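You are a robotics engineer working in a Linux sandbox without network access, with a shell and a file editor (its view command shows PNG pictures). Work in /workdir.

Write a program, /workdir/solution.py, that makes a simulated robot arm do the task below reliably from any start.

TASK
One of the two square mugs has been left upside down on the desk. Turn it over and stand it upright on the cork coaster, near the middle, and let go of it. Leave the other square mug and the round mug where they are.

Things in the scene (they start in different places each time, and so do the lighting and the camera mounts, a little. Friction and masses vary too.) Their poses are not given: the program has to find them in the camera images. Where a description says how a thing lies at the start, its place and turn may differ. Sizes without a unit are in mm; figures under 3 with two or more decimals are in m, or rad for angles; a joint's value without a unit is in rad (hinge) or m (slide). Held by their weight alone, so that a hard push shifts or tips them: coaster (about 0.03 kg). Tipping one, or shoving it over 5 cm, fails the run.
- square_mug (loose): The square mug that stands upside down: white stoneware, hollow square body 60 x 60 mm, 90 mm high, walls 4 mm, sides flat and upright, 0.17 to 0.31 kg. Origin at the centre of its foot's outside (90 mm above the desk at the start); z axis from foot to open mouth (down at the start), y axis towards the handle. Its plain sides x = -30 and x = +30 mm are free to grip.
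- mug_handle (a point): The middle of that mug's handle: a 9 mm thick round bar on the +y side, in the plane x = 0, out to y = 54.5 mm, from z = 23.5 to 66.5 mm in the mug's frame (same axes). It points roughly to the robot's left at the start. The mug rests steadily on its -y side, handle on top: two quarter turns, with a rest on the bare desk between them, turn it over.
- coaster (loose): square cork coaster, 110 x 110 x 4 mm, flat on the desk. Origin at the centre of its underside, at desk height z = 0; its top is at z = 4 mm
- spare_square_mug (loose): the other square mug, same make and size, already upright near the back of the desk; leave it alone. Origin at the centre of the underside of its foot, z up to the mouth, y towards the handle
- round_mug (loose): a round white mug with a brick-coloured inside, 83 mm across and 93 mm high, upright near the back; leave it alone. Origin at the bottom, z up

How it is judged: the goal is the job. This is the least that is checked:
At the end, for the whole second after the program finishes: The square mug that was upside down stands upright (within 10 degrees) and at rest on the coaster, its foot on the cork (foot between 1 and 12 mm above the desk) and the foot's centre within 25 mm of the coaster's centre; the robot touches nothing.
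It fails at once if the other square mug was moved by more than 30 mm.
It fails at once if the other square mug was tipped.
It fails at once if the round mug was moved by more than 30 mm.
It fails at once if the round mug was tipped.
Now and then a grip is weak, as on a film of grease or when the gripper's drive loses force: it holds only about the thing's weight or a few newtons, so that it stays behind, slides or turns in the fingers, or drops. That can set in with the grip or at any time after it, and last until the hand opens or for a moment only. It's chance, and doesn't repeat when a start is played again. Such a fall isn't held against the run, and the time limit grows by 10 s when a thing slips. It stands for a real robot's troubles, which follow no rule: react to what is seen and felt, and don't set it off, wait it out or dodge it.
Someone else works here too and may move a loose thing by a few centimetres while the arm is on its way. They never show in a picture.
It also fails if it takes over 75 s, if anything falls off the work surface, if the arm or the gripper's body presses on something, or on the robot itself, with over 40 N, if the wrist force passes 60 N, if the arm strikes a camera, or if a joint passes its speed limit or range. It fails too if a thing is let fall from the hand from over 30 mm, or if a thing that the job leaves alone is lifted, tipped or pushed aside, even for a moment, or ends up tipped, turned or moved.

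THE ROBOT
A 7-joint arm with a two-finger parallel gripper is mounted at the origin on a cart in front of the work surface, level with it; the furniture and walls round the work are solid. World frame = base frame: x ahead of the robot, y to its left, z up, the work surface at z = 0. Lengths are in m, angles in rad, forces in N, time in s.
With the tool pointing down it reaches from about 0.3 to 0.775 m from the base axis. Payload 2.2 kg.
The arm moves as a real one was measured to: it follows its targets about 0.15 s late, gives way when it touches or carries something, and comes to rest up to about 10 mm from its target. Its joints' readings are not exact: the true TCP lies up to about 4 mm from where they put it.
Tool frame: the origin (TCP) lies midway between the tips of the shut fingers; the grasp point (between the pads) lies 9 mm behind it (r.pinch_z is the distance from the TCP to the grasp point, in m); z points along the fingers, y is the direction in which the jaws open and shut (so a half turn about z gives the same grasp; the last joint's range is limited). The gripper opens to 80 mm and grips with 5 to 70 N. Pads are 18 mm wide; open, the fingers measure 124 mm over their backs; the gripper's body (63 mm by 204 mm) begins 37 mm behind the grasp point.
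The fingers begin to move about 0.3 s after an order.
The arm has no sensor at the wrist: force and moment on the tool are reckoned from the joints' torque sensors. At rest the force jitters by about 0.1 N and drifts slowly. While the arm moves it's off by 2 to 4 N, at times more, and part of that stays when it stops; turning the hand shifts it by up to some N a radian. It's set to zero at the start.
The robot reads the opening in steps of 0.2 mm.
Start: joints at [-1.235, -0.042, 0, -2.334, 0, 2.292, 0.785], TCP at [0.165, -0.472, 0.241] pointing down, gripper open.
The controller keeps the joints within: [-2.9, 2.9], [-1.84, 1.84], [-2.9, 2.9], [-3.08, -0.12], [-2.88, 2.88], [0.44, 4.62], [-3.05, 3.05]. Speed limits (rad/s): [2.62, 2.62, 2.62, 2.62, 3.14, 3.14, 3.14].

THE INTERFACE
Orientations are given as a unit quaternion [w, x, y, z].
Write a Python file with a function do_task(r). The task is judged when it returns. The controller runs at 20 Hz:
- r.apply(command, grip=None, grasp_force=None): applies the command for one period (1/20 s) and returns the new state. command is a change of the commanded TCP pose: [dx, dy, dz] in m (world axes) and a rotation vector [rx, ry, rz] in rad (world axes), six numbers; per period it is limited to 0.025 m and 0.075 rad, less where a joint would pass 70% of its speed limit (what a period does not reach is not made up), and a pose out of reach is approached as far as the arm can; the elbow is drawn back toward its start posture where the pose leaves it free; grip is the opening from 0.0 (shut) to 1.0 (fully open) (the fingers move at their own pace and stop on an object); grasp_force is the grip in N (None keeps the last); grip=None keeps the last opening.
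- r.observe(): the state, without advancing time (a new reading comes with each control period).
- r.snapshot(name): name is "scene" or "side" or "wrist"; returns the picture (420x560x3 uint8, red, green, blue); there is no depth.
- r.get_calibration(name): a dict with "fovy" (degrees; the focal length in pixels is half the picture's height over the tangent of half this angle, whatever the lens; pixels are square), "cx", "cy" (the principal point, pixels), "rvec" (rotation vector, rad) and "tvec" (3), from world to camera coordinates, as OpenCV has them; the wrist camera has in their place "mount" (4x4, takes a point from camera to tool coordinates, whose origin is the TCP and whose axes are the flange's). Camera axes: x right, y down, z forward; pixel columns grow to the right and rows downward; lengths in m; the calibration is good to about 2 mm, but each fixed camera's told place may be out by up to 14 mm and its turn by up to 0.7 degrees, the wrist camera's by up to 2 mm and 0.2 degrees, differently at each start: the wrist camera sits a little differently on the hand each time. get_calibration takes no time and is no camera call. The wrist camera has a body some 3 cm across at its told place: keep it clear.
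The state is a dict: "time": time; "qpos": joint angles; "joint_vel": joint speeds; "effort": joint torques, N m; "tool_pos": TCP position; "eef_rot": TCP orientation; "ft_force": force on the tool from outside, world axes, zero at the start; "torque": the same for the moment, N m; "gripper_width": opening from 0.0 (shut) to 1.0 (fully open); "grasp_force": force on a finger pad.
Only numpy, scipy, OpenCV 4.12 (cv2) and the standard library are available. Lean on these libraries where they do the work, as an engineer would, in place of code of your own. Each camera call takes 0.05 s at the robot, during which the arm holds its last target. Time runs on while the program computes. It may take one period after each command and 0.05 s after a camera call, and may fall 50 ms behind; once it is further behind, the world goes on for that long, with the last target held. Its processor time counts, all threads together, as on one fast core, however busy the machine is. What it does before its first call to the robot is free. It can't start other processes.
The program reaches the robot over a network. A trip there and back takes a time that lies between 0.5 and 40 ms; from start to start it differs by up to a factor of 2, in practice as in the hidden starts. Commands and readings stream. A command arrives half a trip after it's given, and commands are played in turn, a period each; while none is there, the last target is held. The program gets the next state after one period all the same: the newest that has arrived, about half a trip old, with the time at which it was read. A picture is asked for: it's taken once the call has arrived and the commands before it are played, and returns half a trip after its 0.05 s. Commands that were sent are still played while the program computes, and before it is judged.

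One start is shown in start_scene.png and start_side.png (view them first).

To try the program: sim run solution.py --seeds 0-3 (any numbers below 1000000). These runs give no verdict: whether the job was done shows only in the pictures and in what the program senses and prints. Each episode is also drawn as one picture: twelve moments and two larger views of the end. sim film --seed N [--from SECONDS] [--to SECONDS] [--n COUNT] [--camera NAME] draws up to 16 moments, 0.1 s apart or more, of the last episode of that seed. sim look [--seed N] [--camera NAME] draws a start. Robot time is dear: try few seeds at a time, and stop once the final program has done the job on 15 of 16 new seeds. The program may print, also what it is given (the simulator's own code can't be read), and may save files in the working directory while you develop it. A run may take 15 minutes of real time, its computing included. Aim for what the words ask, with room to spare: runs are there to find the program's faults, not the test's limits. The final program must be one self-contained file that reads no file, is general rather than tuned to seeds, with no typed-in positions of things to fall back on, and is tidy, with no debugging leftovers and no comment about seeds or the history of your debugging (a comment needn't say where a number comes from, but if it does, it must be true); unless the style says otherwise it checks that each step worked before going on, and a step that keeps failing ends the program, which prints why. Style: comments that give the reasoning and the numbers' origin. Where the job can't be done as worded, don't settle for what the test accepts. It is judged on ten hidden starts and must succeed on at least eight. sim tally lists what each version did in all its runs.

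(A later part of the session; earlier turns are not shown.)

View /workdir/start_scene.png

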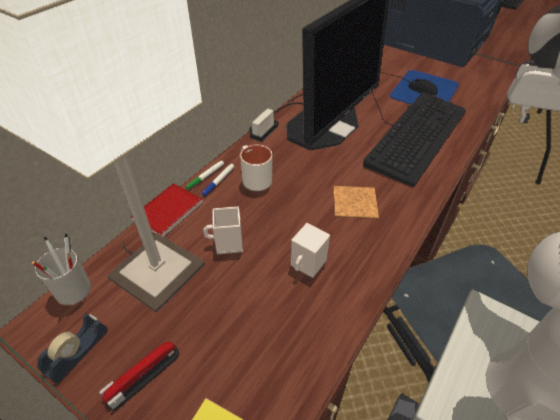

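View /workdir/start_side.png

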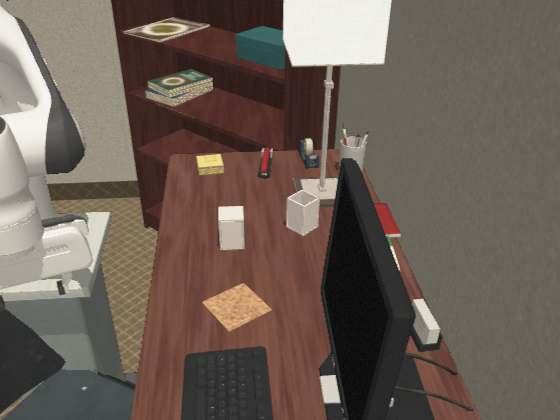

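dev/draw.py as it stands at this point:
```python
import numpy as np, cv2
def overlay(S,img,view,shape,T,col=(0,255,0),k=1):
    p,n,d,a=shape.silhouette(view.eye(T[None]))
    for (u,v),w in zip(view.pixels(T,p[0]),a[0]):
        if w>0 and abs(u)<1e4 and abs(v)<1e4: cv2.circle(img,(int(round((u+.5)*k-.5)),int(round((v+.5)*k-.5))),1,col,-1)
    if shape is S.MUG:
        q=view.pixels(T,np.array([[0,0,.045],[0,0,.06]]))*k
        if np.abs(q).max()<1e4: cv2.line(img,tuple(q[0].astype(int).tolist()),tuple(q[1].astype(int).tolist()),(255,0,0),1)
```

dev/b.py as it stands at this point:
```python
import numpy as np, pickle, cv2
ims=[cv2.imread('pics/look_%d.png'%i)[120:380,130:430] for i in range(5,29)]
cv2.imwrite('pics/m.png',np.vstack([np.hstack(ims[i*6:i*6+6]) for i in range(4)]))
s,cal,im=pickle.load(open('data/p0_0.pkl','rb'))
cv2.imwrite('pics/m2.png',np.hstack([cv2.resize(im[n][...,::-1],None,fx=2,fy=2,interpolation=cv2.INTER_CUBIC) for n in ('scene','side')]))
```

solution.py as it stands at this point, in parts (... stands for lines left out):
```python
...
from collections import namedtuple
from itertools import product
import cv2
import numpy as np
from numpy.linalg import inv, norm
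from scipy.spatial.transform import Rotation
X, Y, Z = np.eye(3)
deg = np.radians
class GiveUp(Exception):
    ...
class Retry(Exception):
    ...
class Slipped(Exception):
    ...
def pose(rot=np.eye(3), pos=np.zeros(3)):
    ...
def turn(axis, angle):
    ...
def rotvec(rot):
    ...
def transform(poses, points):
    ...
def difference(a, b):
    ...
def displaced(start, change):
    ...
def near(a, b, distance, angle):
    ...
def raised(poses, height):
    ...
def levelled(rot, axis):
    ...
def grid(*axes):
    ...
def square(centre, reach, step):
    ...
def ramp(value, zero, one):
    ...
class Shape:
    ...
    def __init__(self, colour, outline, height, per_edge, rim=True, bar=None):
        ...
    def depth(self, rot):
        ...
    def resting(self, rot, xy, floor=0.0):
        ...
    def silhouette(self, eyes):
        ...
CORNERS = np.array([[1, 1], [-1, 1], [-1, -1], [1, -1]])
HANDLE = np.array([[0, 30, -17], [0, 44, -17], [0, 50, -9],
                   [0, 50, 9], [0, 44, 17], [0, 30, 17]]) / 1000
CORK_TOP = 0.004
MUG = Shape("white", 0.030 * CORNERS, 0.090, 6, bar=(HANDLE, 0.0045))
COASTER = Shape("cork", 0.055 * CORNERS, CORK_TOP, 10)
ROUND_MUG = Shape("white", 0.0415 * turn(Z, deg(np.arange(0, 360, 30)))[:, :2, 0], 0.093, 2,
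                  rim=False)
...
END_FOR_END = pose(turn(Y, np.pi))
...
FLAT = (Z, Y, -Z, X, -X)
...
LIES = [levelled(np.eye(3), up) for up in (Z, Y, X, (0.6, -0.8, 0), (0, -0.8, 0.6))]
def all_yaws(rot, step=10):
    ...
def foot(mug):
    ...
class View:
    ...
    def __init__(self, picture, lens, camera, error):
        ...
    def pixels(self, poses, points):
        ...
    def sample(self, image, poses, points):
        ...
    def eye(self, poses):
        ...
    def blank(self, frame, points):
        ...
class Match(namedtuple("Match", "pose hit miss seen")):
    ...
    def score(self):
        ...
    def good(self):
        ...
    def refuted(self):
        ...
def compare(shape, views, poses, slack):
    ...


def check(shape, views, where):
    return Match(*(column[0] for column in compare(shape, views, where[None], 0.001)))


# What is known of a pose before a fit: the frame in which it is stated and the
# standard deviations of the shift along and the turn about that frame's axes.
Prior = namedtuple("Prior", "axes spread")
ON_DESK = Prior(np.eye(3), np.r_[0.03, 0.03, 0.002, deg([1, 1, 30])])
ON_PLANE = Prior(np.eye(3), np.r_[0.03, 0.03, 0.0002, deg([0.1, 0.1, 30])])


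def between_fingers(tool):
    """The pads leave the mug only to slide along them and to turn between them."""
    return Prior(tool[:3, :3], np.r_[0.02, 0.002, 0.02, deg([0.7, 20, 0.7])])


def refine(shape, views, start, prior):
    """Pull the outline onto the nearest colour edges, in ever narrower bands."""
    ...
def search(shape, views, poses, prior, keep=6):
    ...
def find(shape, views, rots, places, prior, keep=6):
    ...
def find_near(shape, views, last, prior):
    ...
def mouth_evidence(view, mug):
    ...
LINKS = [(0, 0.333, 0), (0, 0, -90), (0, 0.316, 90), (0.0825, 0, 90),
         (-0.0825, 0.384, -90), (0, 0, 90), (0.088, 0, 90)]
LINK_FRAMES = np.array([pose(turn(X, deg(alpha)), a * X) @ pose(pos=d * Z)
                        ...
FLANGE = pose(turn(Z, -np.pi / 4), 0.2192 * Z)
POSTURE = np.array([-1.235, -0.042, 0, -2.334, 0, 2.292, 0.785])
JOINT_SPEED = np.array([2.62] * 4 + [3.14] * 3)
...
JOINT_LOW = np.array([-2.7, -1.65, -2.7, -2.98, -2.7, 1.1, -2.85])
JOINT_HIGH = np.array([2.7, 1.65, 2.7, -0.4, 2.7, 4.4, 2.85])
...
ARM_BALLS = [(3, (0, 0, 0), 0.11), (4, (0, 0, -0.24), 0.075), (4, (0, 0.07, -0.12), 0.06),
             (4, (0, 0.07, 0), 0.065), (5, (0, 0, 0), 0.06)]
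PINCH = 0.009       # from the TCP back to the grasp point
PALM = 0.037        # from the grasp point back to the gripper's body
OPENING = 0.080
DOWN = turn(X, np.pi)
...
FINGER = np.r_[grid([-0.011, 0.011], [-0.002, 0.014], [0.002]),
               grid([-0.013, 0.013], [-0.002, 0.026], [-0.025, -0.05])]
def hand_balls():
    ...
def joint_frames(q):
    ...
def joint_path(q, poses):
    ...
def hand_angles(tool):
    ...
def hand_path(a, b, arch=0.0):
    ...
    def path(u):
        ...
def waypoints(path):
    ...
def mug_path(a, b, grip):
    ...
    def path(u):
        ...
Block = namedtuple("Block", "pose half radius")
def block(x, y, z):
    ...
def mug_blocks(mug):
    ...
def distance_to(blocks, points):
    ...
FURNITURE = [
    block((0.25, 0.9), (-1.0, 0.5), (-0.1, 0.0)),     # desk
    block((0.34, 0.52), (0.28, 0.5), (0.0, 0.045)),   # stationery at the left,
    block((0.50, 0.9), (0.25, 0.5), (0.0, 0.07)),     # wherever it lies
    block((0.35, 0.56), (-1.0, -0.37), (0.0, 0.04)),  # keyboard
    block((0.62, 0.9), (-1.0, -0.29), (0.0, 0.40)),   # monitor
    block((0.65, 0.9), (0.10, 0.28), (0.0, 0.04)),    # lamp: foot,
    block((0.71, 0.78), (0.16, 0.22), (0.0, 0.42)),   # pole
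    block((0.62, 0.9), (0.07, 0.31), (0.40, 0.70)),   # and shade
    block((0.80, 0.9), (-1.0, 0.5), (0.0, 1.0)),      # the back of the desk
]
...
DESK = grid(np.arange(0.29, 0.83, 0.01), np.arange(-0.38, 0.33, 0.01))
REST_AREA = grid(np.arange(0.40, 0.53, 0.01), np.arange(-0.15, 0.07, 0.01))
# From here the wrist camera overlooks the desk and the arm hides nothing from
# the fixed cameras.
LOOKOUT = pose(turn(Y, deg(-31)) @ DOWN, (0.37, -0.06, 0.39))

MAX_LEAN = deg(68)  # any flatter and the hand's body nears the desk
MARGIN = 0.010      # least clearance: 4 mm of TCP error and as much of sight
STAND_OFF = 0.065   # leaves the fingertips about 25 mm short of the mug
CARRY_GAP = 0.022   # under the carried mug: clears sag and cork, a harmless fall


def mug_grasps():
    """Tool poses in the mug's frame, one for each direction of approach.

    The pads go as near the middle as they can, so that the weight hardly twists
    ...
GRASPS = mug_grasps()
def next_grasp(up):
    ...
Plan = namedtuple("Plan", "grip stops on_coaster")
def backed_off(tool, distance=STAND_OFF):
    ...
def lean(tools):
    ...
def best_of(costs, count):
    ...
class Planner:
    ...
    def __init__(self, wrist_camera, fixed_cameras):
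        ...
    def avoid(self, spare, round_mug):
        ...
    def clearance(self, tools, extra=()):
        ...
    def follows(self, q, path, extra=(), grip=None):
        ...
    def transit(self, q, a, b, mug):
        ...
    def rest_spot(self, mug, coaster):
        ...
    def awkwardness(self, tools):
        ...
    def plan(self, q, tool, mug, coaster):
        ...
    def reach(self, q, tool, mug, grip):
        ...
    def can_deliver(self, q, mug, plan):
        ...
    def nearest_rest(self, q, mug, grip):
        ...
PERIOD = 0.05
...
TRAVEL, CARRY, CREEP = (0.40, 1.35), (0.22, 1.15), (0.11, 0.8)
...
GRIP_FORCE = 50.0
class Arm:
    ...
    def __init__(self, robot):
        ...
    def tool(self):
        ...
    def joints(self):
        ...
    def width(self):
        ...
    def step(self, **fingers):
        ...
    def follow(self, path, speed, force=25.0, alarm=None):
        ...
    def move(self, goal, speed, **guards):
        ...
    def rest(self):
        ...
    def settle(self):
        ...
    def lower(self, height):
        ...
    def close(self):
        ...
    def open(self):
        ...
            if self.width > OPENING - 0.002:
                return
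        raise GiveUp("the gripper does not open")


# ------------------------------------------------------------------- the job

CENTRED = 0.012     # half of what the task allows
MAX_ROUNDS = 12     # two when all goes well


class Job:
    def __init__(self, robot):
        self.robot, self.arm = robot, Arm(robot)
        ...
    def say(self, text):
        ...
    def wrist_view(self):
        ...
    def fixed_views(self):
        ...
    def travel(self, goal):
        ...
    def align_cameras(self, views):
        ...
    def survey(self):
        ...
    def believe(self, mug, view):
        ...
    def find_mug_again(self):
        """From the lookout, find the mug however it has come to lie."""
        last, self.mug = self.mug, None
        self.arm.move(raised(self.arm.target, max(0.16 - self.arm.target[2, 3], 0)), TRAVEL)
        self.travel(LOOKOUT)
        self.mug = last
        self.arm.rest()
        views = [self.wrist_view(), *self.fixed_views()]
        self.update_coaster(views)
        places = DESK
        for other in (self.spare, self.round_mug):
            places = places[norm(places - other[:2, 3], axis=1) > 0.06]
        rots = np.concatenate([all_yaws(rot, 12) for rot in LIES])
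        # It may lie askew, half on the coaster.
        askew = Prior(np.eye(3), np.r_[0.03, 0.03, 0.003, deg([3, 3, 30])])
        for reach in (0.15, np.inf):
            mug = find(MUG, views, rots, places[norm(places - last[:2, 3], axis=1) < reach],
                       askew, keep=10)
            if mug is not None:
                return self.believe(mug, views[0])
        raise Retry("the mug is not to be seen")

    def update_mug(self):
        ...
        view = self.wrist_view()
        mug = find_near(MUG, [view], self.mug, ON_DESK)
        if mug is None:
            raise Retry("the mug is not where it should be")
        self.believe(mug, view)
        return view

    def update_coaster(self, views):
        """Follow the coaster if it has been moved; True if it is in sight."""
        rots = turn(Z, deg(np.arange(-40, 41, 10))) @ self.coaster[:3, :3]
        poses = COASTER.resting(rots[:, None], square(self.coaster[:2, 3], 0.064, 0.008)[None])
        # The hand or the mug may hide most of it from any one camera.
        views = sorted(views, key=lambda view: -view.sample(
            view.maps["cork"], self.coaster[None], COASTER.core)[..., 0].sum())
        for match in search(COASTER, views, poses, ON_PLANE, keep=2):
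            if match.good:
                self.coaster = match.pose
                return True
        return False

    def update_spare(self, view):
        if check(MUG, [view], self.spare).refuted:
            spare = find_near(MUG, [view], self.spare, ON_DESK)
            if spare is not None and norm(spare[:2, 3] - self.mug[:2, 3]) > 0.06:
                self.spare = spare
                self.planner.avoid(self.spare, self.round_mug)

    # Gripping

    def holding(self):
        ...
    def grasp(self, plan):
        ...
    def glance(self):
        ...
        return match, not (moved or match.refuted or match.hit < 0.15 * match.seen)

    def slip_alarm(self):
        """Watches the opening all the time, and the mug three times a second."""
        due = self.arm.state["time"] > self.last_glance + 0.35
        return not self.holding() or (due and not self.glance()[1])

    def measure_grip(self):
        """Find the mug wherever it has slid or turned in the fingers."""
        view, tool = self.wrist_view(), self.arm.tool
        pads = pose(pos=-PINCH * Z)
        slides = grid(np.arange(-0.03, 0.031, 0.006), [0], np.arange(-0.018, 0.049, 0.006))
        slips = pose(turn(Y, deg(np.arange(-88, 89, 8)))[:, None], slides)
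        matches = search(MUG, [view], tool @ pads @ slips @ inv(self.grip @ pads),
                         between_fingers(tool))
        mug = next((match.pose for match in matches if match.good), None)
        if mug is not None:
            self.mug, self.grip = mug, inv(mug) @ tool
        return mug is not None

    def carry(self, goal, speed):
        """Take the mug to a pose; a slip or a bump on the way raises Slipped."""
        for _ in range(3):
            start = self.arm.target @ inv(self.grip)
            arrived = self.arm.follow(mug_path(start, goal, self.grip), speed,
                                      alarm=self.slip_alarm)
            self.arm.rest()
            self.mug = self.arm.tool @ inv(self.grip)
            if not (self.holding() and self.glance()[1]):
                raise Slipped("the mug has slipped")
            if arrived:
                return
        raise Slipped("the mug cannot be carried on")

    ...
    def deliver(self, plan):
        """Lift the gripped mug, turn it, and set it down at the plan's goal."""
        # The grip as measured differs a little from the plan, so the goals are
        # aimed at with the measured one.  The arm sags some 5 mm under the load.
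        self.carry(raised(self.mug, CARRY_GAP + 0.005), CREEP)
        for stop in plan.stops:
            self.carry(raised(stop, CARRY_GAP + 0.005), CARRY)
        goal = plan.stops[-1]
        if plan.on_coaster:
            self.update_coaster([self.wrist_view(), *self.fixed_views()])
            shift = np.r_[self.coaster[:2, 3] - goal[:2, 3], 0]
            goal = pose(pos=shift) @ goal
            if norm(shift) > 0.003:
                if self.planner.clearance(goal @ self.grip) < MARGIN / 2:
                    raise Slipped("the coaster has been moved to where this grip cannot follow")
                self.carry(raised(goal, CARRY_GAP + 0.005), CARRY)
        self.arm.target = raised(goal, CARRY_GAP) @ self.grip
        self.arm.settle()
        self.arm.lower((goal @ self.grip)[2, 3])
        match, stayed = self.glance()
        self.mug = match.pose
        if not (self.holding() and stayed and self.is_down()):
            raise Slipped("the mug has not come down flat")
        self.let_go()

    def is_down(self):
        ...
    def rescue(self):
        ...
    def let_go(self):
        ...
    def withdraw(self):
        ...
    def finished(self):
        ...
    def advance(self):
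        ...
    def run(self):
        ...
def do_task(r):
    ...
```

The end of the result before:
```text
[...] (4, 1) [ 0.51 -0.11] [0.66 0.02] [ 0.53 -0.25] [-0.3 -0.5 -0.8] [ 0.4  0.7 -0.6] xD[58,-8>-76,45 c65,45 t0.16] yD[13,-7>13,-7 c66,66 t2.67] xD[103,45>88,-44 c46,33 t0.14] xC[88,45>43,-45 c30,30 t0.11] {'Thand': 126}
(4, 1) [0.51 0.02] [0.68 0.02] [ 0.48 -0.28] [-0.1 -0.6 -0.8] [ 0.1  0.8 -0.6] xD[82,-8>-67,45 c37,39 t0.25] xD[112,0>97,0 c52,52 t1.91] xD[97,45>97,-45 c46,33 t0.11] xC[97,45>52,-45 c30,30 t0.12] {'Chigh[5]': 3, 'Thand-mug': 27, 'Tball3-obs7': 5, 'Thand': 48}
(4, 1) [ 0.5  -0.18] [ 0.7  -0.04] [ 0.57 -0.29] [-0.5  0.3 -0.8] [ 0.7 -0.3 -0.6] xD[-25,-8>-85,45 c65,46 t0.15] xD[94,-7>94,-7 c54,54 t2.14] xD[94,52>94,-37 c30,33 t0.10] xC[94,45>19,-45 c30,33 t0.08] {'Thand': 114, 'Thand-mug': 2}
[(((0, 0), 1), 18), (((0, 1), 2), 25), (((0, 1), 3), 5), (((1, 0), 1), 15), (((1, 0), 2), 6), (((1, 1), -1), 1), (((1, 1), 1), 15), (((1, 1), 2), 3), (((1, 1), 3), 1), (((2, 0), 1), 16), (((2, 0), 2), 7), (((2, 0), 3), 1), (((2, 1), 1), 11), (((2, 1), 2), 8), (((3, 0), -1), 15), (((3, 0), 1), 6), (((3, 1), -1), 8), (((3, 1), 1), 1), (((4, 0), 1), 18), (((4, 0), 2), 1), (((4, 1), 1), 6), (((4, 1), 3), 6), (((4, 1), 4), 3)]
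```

```bash
cd /workdir; cat > dev/rec.py <<'E'
import sys,pickle,time,os,numpy as np
sys.path.insert(0,'/workdir');sys.dont_write_bytecode=True
import solution as S
np.set_printoptions(precision=4,suppress=True,linewidth=200)
FAULT=None
class Rec:
    def __init__(s,r): s.r=r;s.log=[];s.shots=[];s.pinch_z=r.pinch_z;s.job=None
    def observe(s): return s.r.observe()
    def get_calibration(s,n): return s.r.get_calibration(n)
    def apply(s,c,**k):
        if FAULT: k=FAULT(s,k)
        st=s.r.apply(c,**k);s.log.append((st,s.job.arm.target.copy(),sys._getframe(2).f_code.co_name));return st
    def snapshot(s,n):
        im=s.r.snapshot(n);f=sys._getframe(2);tag=f.f_code.co_name
        s.shots.append(dict(cam=n,im=im,state=s.r.observe(),tag=tag,fits=[],cameras={k:v.copy() for k,v in s.job.cameras.items()},mug=s.job.mug,grip=s.job.grip,coaster=s.job.coaster));return im
def do_task(r):
    R=Rec(r);job=R.job=S.Job(R)
    ref=S.refine
    def refine(shape,views,start,prior):
        m=ref(shape,views,start,prior)
        w=[x for x in R.shots if x['cam']=='wrist'][-1];w['fits'].append((['MUG','COASTER','ROUND_MUG'][[S.MUG,S.COASTER,S.ROUND_MUG].index(shape)],tuple(m),start));return m
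    S.refine=refine
    pl=job.planner.plan
    def plan(q,tool,mug,co):
        p=pl(q,tool,mug,co);a=lambda T:np.degrees(S.hand_angles(T))[:2].round()
        job.say('plan mug %s up %s coaster %s spare %s take %s put %s'%(mug[:2,3].round(3),mug[2,:3].round(2),co[:2,3].round(3),job.spare[:2,3].round(3),a(mug@p.grip),a(p.stops[-1]@p.grip)));return p
    job.planner.plan=plan
    try:
        job.run()
    except S.GiveUp as e: job.say('giving up: %s'%e)
    finally:
        S.refine=ref
        name='/workdir/data/run_%d.pkl'%(abs(job.lenses['scene']['tvec'][0])*1e7%1e5)
        pickle.dump((job.lenses,R.log,R.shots),open(name,'wb'));print(name)
E
cat > dev/show.py <<'E'
import sys,pickle;sys.path[:0]=['.','dev']
import solution as S;from solution import *;from draw import *
np.set_printoptions(precision=1,suppress=True,linewidth=200)
cal,log,shots=pickle.load(open('data/run_%s.pkl'%sys.argv[1],'rb'));t0,t1=(float(x) for x in (sys.argv[2:4] or (0,99)))
out=[]
for s in shots:
    st=s['state']
    if s['cam']!='wrist' or not t0<=st['time']<=t1:continue
    tool=pose(Rotation.from_quat(st['eef_rot'],scalar_first=True).as_matrix(),st['tool_pos']);v=View(s['im'],cal['wrist'],tool@cal['wrist']['mount'],0)
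    im=s['im'][...,::-1].copy();txt=''
    for n in ('MUG','COASTER'):
        F=[(Match(*m),a) for k,m,a in s['fits'] if k==n]
        if F:
            m,a=max(F,key=lambda x:x[0].score);overlay(S,im,v,getattr(S,n),m.pose,(0,255,0) if m.good else (0,0,255));d=difference(m.pose,a)
            txt+=' %s %s hit %d miss %d seen %d d %.1f %.1f'%(n[0],m.pose[:3,3]*1000,m.hit,m.miss,m.seen,1000*norm(d[:3]),np.degrees(norm(d[3:])))
            if n=='MUG':txt+=' low %.1f tilt %.1f ev %.3f'%(1000*(m.pose[2,3]-MUG.depth(m.pose[:3,:3])),np.degrees(np.arccos(np.abs(m.pose[2,:3]).max())),mouth_evidence(v,m.pose))
    print('%.2f %s w%.1f f%.0f'%(st['time'],s['tag'],st['gripper_width']*80,st['grasp_force']),txt)
    cv2.putText(im,'%.1f %s'%(st['time'],s['tag']),(5,25),0,.8,(0,255,255),2);out.append(cv2.resize(im,(400,300),interpolation=cv2.INTER_AREA))
if len(out)>25: out=[out[i] for i in np.linspace(0,len(out)-1,25).astype(int)]
out+=[out[0]*0]*(-len(out)%5);cv2.imwrite('pics/m.png',np.vstack([np.hstack(out[i:i+5]) for i in range(0,len(out),5)]))
last=None;o=[]
for st,T,tag in log:
    if tag!=last and t0<=st['time']<=t1:o.append('%.1f %s'%(st['time'],tag))
    last=tag
print(' | '.join(o))
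E
sim run dev/rec.py --seeds 0-0
```

```text
seed 0: ran (35.88 s, 0.53 s of it while the program computed)
  peaks (forces smoothed over 0.04 s; joint_speed as a share of its limit): {'wrist_N': 7.69, 'joint_speed': 0.6}
  printed:
      2.2 s  plan mug [ 0.537 -0.002] up [ 0.   -0.02 -1.  ] coaster [ 0.55  -0.165] spare [0.699 0.038] take [66. 31.] put [ 81. -60.]
     17.1 s  set the mug down on the desk
     17.1 s  plan mug [0.509 0.001] up [-0.01  1.    0.03] coaster [ 0.55  -0.165] spare [0.699 0.038] take [81. 43.] put [ 51. -45.]
     34.3 s  set the mug down on the coaster
     34.3 s  done: upright, 9 mm from the coaster's centre
    /workdir/data/run_70900.pkl
seed 0 drawn, picture: /workdir/pics/film_12_0.png
1 run
```

```bash
cd /workdir; python3 dev/show.py 70900
```

View /workdir/pics/m.png

View /workdir/pics/film_12_0.png

```text
2.16 survey w80.0 f0  M [537.3  -1.9  44.8] hit 453 miss 1 seen 521 d 3.3 3.8 low -0.7 tilt 1.0 ev -0.031 C [ 550.4 -165.4    2. ] hit 265 miss 0 seen 265 d 4.6 1.9
6.18 update_mug w80.0 f0  M [538.3  -0.1  45.5] hit 591 miss 0 seen 591 d 6.4 0.3 low 0.1 tilt 0.8 ev 0.038
8.00 grasp w80.0 f0  M [537.8   0.1  44.3] hit 425 miss 0 seen 425 d 1.3 0.4 low -1.1 tilt 0.6 ev 0.000
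8.72 grasp w59.3 f50  M [538.3  -0.5  44.1] hit 423 miss 0 seen 423 d 0.8 0.3 low -1.2 tilt 0.5 ev 0.000
8.83 glance w59.3 f50  M [538.2  -0.8  44.3] hit 429 miss 0 seen 429 d 0.3 1.0 low -1.1 tilt 0.6 ev 0.000
9.74 glance w59.3 f50  M [544.   -0.7  59.5] hit 428 miss 0 seen 428 d 0.2 0.9 low 13.3 tilt 1.6 ev 0.000
10.21 glance w59.3 f50  M [543.8  -0.9  59.7] hit 430 miss 0 seen 430 d 0.3 1.2 low 12.5 tilt 3.7 ev 0.000
10.68 glance w59.3 f50  M [539.3  -4.9  63.9] hit 427 miss 0 seen 427 d 0.3 0.6 low 12.2 tilt 16.2 ev 0.000
11.14 glance w59.3 f50  M [528.5  -2.6  64.6] hit 425 miss 0 seen 425 d 0.5 0.1 low 9.9 tilt 36.8 ev 0.000
11.61 glance w59.3 f50  M [514.4  -7.1  63.6] hit 423 miss 0 seen 423 d 0.2 0.1 low 14.0 tilt 32.7 ev 0.000
12.07 glance w59.3 f50  M [505.6  -4.9  53.2] hit 425 miss 0 seen 425 d 0.4 0.1 low 12.3 tilt 15.1 ev 0.000
12.53 glance w59.3 f50  M [505.5  -3.   44.1] hit 424 miss 0 seen 424 d 0.3 0.1 low 11.0 tilt 3.9 ev 0.000
12.99 glance w59.3 f50  M [508.1  -1.8  44. ] hit 424 miss 0 seen 424 d 0.3 0.1 low 12.4 tilt 2.0 ev 0.000
15.36 glance w59.3 f50  M [510.    2.2  29.6] hit 424 miss 0 seen 424 d 0.3 0.1 low -2.7 tilt 2.9 ev 0.000
17.12 update_mug w80.0 f0  M [508.9   1.1  27.1] hit 571 miss 0 seen 571 d 17.9 1.2 low -4.5 tilt 1.8 ev 0.036 C [ 548.2 -162.4    2. ] hit 115 miss 23 seen 134 d 11.2 0.2
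21.33 update_mug w80.0 f0  M [513.6  -0.   30.3] hit 566 miss 0 seen 635 d 31.3 2.1 low 0.0 tilt 0.3 ev 0.192
23.75 grasp w80.0 f0  M [512.4   0.8  29.7] hit 469 miss 0 seen 659 d 1.6 0.2 low -0.6 tilt 0.4 ev 0.071
24.46 grasp w59.3 f50  M [513.3   0.4  29.7] hit 469 miss 0 seen 618 d 1.0 0.4 low -0.6 tilt 0.3 ev 0.074
24.57 glance w59.3 f50  M [513.3   0.4  29.5] hit 444 miss 0 seen 595 d 0.2 0.4 low -0.6 tilt 0.2 ev 0.069
25.44 glance w59.3 f50  M [513.7  -0.2  50.2] hit 453 miss 0 seen 602 d 0.2 0.4 low 18.5 tilt 1.8 ev 0.074
25.90 glance w59.3 f50  M [517.5  -0.7  51.9] hit 440 miss 0 seen 592 d 0.3 0.5 low 18.1 tilt 4.2 ev 0.074
26.37 glance w59.3 f50  M [517.8  -6.7  62.7] hit 471 miss 0 seen 546 d 0.3 0.7 low 18.5 tilt 20.5 ev 0.071
26.82 glance w59.3 f50  M [512.4  -5.   69.9] hit 596 miss 0 seen 673 d 0.3 0.0 low 16.7 tilt 43.6 ev 0.556
27.29 glance w59.3 f50  M [505.   -9.4  73.3] hit 585 miss 0 seen 660 d 0.1 0.3 low 20.2 tilt 22.8 ev 0.446
27.76 glance w59.3 f50  M [501.2  -7.   68.3] hit 585 miss 0 seen 660 d 0.2 0.2 low 20.1 tilt 6.5 ev 0.766
28.27 glance w59.3 f50  M [505.4  -4.7  66.4] hit 585 miss 0 seen 660 d 0.2 0.1 low 20.6 tilt 1.1 ev 0.741
28.74 glance w59.3 f50  M [511.2 -29.5  69.5] hit 585 miss 0 seen 660 d 0.2 0.2 low 23.9 tilt 0.8 ev 0.731
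29.20 glance w59.3 f50  M [ 527.  -105.2   74.3] hit 585 miss 0 seen 660 d 0.3 0.2 low 28.3 tilt 1.4 ev 0.718
29.67 glance w59.3 f50  M [ 542.2 -161.2   75.3] hit 585 miss 0 seen 660 d 0.2 0.2 low 29.4 tilt 1.4 ev 0.648
29.93 glance w59.3 f50  M [ 543.1 -164.6   74.2] hit 585 miss 0 seen 660 d 0.2 0.1 low 28.4 tilt 1.4 ev 0.639
29.99 deliver w59.3 f50  C [ 550.4 -166.1    2. ] hit 173 miss 7 seen 182 d 17.3 8.4
32.52 glance w59.3 f50  M [ 551.7 -165.9   47.1] hit 586 miss 0 seen 660 d 0.1 0.6 low 1.4 tilt 1.1 ev 0.642
34.33 update_mug w80.0 f0  M [ 550.8 -169.2   45.9] hit 580 miss 0 seen 646 d 3.4 3.6 low 0.4 tilt 0.7 ev 0.631 C [ 548.2 -160.9    1.9] hit 450 miss 44 seen 514 d 13.5 2.2
0.1 follow | 1.9 rest | 2.6 follow | 4.8 rest | 5.5 settle | 6.0 rest | 6.2 follow | 7.1 rest | 7.3 settle | 7.8 rest | 8.1 close | 8.8 follow | 9.2 rest | 9.8 follow | 12.6 rest | 13.2 settle | 13.7 rest | 13.9 lower | 15.2 rest | 15.4 open | 16.0 follow | 16.7 rest | 17.5 follow | 20.3 rest | 20.7 settle | 21.1 rest | 21.4 follow | 22.7 rest | 22.9 settle | 23.4 rest | 23.8 close | 24.5 follow | 25.0 rest | 25.5 follow | 28.0 rest | 28.3 follow | 29.7 rest | 30.6 settle | 31.0 rest | 31.3 lower | 32.4 rest | 32.6 open | 33.2 follow | 33.9 rest
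```

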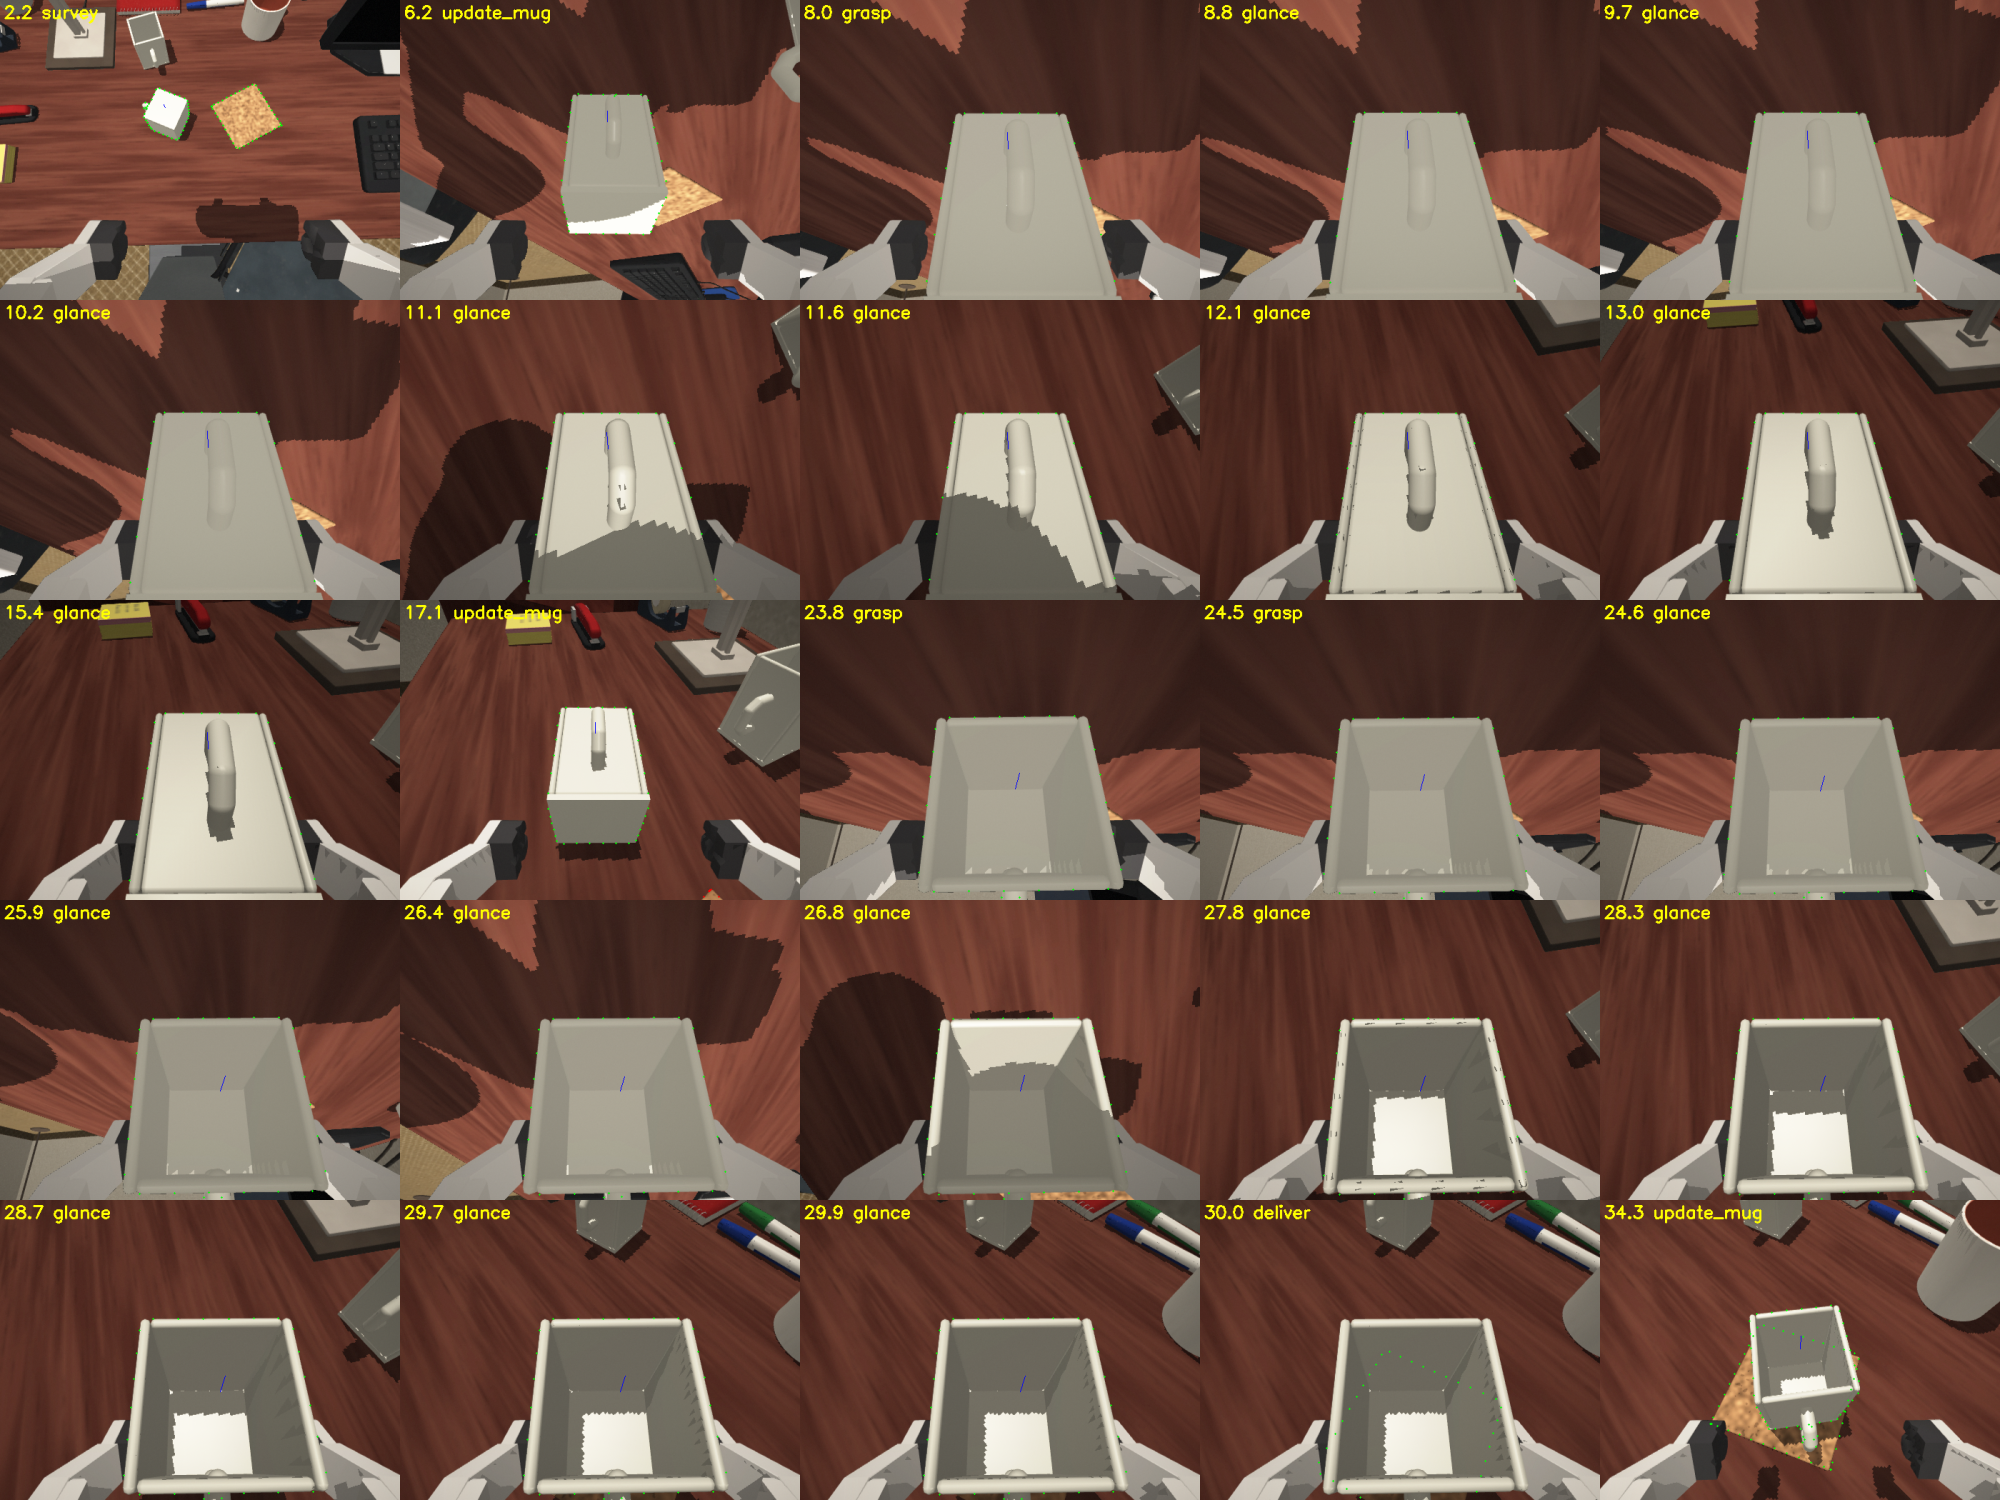

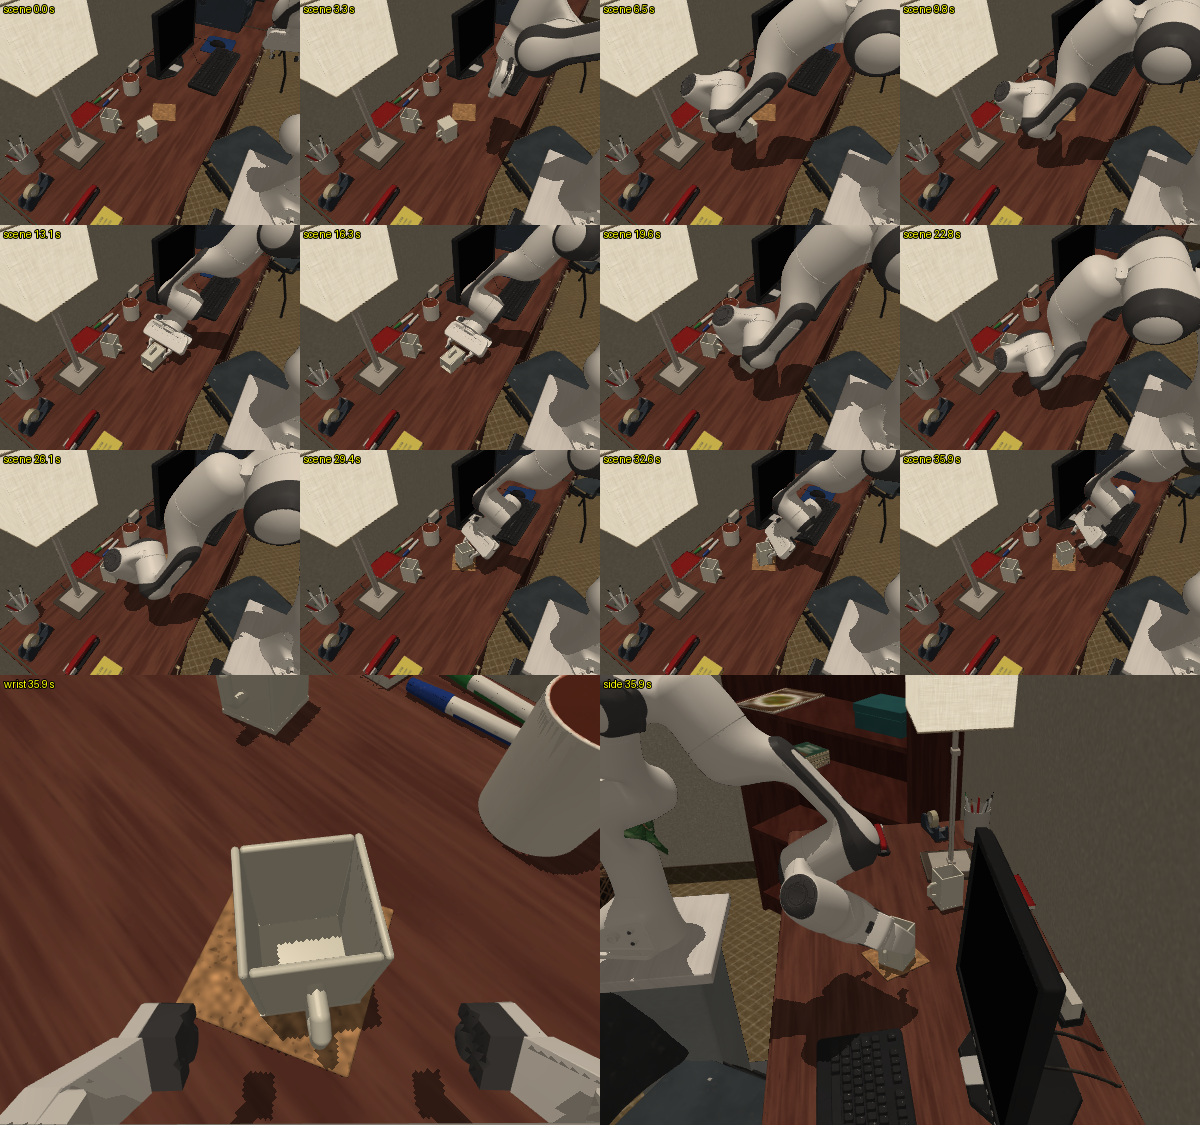

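```bash
cd /workdir; cat > dev/t6.py <<'E'
import sys,pickle;sys.path[:0]=['.','dev']
import solution as S;from solution import *;from draw import *
cal,log,shots=pickle.load(open('data/run_%s.pkl'%sys.argv[1],'rb'));t0,t1=float(sys.argv[2]),float(sys.argv[3])
a=[];b=[]
for s in shots:
    st=s['state']
    if not t0<=st['time']<=t1:continue
    tool=pose(Rotation.from_quat(st['eef_rot'],scalar_first=True).as_matrix(),st['tool_pos']);n=s['cam']
    v=View(s['im'],cal[n],tool@cal['wrist']['mount'] if n=='wrist' else s['cameras'][n],0)
    im=s['im'][...,::-1].copy()
    if s['coaster'] is not None: overlay(S,im,v,COASTER,s['coaster'])
    a.append(im);m=v.maps;b.append((np.dstack([m['white'][...,0],m['cork'][...,0],m['cork'][...,1]])*255).astype('u1'))
cv2.imwrite('pics/m.png',np.vstack([np.hstack(a[:3]),np.hstack(b[:3])]))
E
python3 dev/t6.py 70900 34 36
```

View /workdir/pics/m.png

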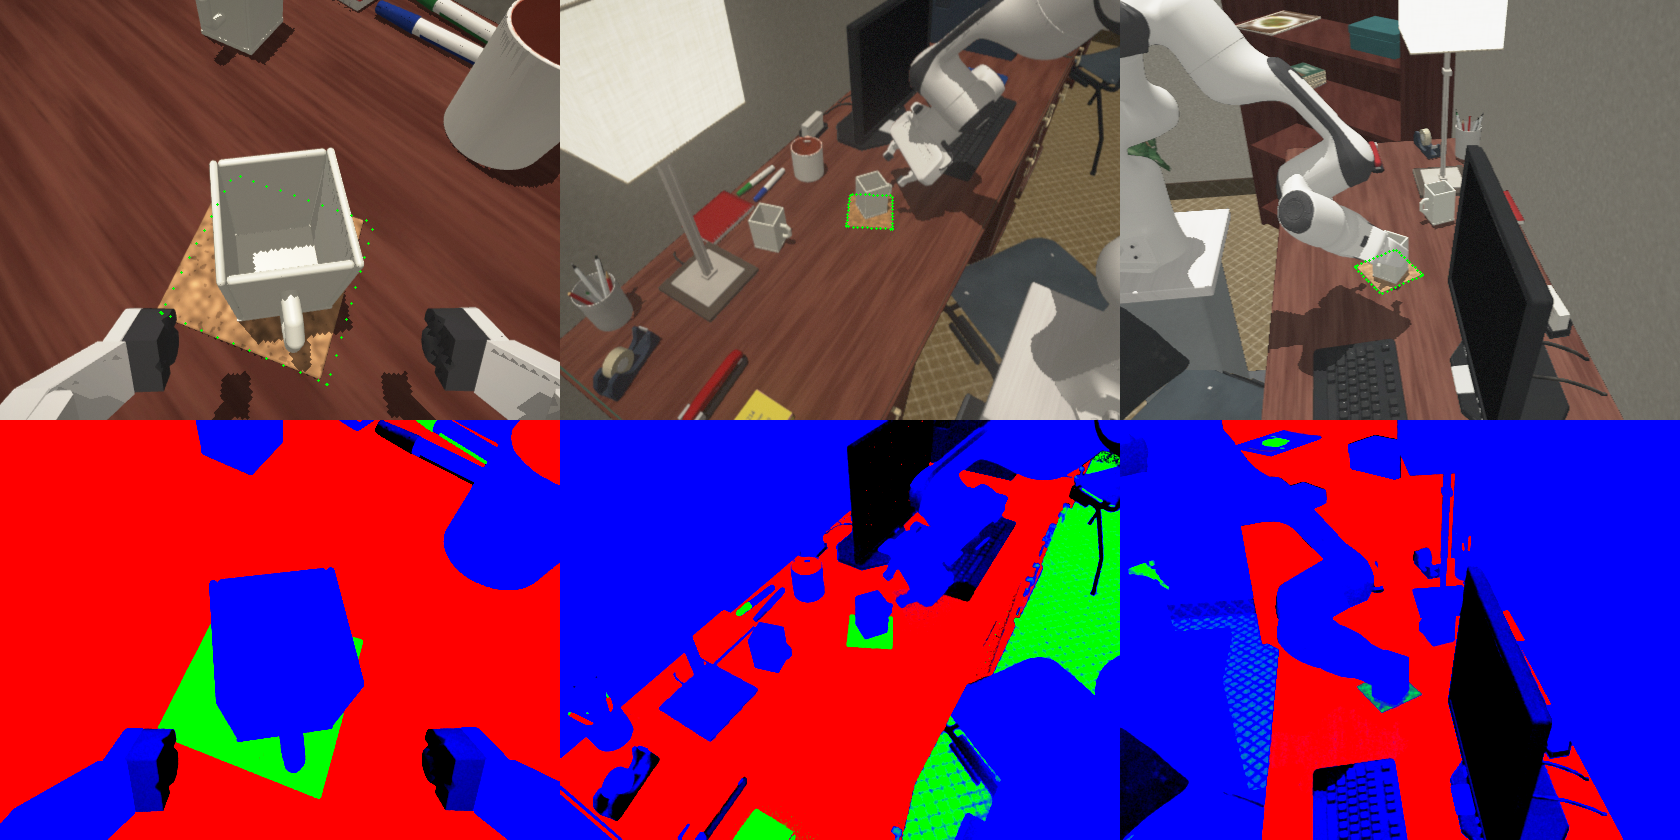

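```bash
cd /workdir; python3 - <<'E'
s=open('solution.py').read()
def rep(a,b):
    global s
    assert s.count(a)==1,a
    s=s.replace(a,b)
a=s.index("    def update_coaster(");b=s.index("    def update_spare")
s=s[:a]+'''    def update_coaster(self, views):
        """Follow the coaster if it has been moved; True if it is in sight."""
        last = COASTER.resting(levelled(self.coaster[:3, :3], Z), self.coaster[:2, 3])
        # The hand or the mug may hide most of it.  One edge alone fits many
        # places, so a new place must be clearly better than the old one.
        best = refine(COASTER, views, last, UNMOVED)
        views = sorted(views, key=lambda view: -view.sample(
            view.maps["cork"], last[None], COASTER.core)[..., 0].sum())
        rots = turn(Z, deg(np.arange(-40, 41, 10))) @ last[:3, :3]
        poses = COASTER.resting(rots[:, None], square(last[:2, 3], 0.064, 0.008))
        for match in search(COASTER, views, poses, ON_DESK, keep=2):
            if match.good and match.score > best.score + 0.25 * match.hit:
                best = match
        if best.good:
            self.coaster = best.pose
        return best.good

'''+s[b:]
rep("""ON_PLANE = Prior(np.eye(3), np.r_[0.03, 0.03, 0.0002, deg([0.1, 0.1, 30])])
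""","""ON_PLANE = Prior(np.eye(3), np.r_[0.03, 0.03, 0.0002, deg([0.1, 0.1, 30])])
UNMOVED = Prior(np.eye(3), np.r_[0.003, 0.003, 0.002, deg([0.5, 0.5, 2])])
ASKEW = Prior(np.eye(3), np.r_[0.03, 0.03, 0.003, deg([3, 3, 30])])  # half on the coaster
""")
rep("""        # It may lie askew, half on the coaster.
        askew = Prior(np.eye(3), np.r_[0.03, 0.03, 0.003, deg([3, 3, 30])])
""","")
rep("askew, keep=10","ASKEW, keep=10")
rep("""# standard deviations of the shift along and the turn about that frame's axes.
""","""# standard deviations of the shift along and the turn about that frame's axes.
# Even the desk's height and tilt get some play, for the joints' reading errors.
""")
a=s.index("    def measure_grip(");b=s.index("    def carry(")
s=s[:a]+'''    def measure_grip(self):
        """Find the mug wherever it has slid or turned in the fingers."""
        views, tool = [self.wrist_view(), *self.fixed_views()], self.arm.tool
        pads = pose(pos=-PINCH * Z)
        slides = grid(np.arange(-0.042, 0.043, 0.006), [0], np.arange(-0.018, 0.043, 0.006))
        slips = pose(turn(Y, deg(np.arange(-88, 89, 8)))[:, None], slides)
        mugs = (tool @ pads @ slips @ inv(self.grip @ pads)).reshape(-1, 4, 4)
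        # From so near, one face looks much like another.  But the mug must still
        # be between the pads, and can be neither in the desk nor in the hand.
        corners = transform(inv(tool) @ mugs, MUG.hull)
        in_hand = (corners[..., 2] < -PINCH - PALM - 0.008) & (np.abs(corners[..., 0]) < 0.025)
        pinched = np.abs((inv(mugs) @ tool @ pads)[:, :3, 3]) < MUG.half + 0.009
        possible = (pinched.all(1) & ~in_hand.any(1)
                    & (mugs[:, 2, 3] - MUG.depth(mugs[:, :3, :3]) > -0.012))
        for match in search(MUG, views, mugs[possible], between_fingers(tool), keep=8):
            if check(MUG, views[:1], match.pose).good:
                self.mug, self.grip = match.pose, inv(match.pose) @ tool
                return True
        return False

'''+s[b:]
rep("""        # The grip as measured differs a little from the plan, so the goals are
        # aimed at with the measured one.  The arm sags some 5 mm under the load.
        self.carry(raised(self.mug, CARRY_GAP + 0.005), CREEP)
        for stop in plan.stops:
            self.carry(raised(stop, CARRY_GAP + 0.005), CARRY)
""","""        self.carry(raised(self.mug, CARRY_GAP), CREEP)
        # The load makes the arm sag by up to 10 mm; friction holds back some more.
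        self.arm.trim[2] += 0.7 * (self.arm.target[2, 3] - self.arm.tool[2, 3])
        for stop in plan.stops:
            self.carry(raised(stop, CARRY_GAP), CARRY)
""")
rep("self.carry(raised(goal, CARRY_GAP + 0.005), CARRY)","self.carry(raised(goal, CARRY_GAP), CARRY)")
rep("""        self.arm.target = raised(goal, CARRY_GAP) @ self.grip
""","")
rep("CENTRED = 0.012     # half of what the task allows","CENTRED = 0.015     # of the task's 25 mm; it is measured to about 3 mm")
rep("CARRY_GAP = 0.022 ","CARRY_GAP = 0.024 ")
open('solution.py','w').write(s)
E
sim run dev/rec.py --seeds 1-4 | grep -v drawn
```

```text
seed 1: ran (36.81 s, 0.74 s of it while the program computed)
  peaks (forces smoothed over 0.04 s; joint_speed as a share of its limit): {'wrist_N': 6.42, 'joint_speed': 0.57}
  printed:
      2.2 s  plan mug [0.487 0.169] up [ 0. -0. -1.] coaster [ 0.516 -0.236] spare [ 0.685 -0.009] take [118.  30.] put [103. -60.]
     17.3 s  set the mug down on the desk
     17.3 s  plan mug [0.487 0.061] up [-0.    1.    0.01] coaster [ 0.516 -0.235] spare [ 0.685 -0.009] take [104.  37.] put [ 59. -53.]
     35.3 s  set the mug down on the coaster
     35.3 s  done: upright, 8 mm from the coaster's centre
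    /workdir/data/run_58722.pkl
seed 2: ran (50.84 s, 1.03 s of it while the program computed)
  peaks (forces smoothed over 0.04 s; joint_speed as a share of its limit): {'wrist_N': 9.82, 'joint_speed': 0.61}; upsets: ['square_mug was moved 19 mm at 3.6 s']
  printed:
      2.2 s  plan mug [0.562 0.031] up [-0.01 -0.   -1.  ] coaster [ 0.589 -0.226] spare [ 0.679 -0.022] take [57. -7.] put [102.  -8.]
      5.1 s  the mug is not where it was aimed at; aiming again
      5.1 s  plan mug [0.58  0.027] up [-0.01 -0.01 -1.  ] coaster [ 0.589 -0.226] spare [ 0.681 -0.016] take [58. -7.] put [103.  -8.]
     16.4 s  set the mug down on the desk
     16.4 s  plan mug [0.478 0.027] up [ 0.   -0.01 -1.  ] coaster [ 0.589 -0.226] spare [ 0.681 -0.016] take [104.  45.] put [104. -45.]
     30.1 s  set the mug down on the desk
     30.1 s  plan mug [0.476 0.037] up [0.   1.   0.07] coaster [ 0.589 -0.226] spare [ 0.684 -0.015] take [104.  41.] put [ -1. -45.]
     49.3 s  set the mug down on the coaster
     49.3 s  done: upright, 7 mm from the coaster's centre
    /workdir/data/run_73273.pkl
seed 3: ran (37.66 s, 0.72 s of it while the program computed)
  peaks (forces smoothed over 0.04 s; joint_speed as a share of its limit): {'wrist_N': 7.03, 'joint_speed': 0.61}; upsets: ['square_mug was moved 25 mm at 3.3 s']
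  printed:
      2.2 s  plan mug [ 0.48  -0.049] up [ 0.   -0.01 -1.  ] coaster [ 0.5   -0.192] spare [ 0.74  -0.033] take [85. 45.] put [100. -45.]
      5.9 s  the mug is not where it was aimed at; aiming again
      5.9 s  plan mug [ 0.468 -0.025] up [-0. -0. -1.] coaster [ 0.5   -0.192] spare [ 0.74  -0.033] take [85. 45.] put [100. -45.]
     18.8 s  set the mug down on the desk
     18.8 s  plan mug [ 0.467 -0.017] up [0.   1.   0.01] coaster [ 0.501 -0.192] spare [ 0.74  -0.033] take [99. 37.] put [ 70. -52.]
     36.2 s  set the mug down on the coaster
     36.2 s  done: upright, 8 mm from the coaster's centre
    /workdir/data/run_73996.pkl
seed 4: ran (39.62 s, 0.54 s of it while the program computed)
  peaks (forces smoothed over 0.04 s; joint_speed as a share of its limit): {'wrist_N': 6.48, 'joint_speed': 0.6}
  printed:
      2.3 s  plan mug [ 0.431 -0.007] up [-0.01 -0.01 -1.  ] coaster [ 0.423 -0.246] spare [ 0.727 -0.016] take [58. 46.] put [103. -45.]
     18.3 s  set the mug down on the desk
     18.3 s  plan mug [ 0.426 -0.008] up [0.   1.   0.02] coaster [ 0.423 -0.246] spare [ 0.727 -0.016] take [102.  44.] put [ 57. -45.]
     38.1 s  set the mug down on the coaster
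     38.1 s  done: upright, 3 mm from the coaster's centre
    /workdir/data/run_45463.pkl
4 run
```

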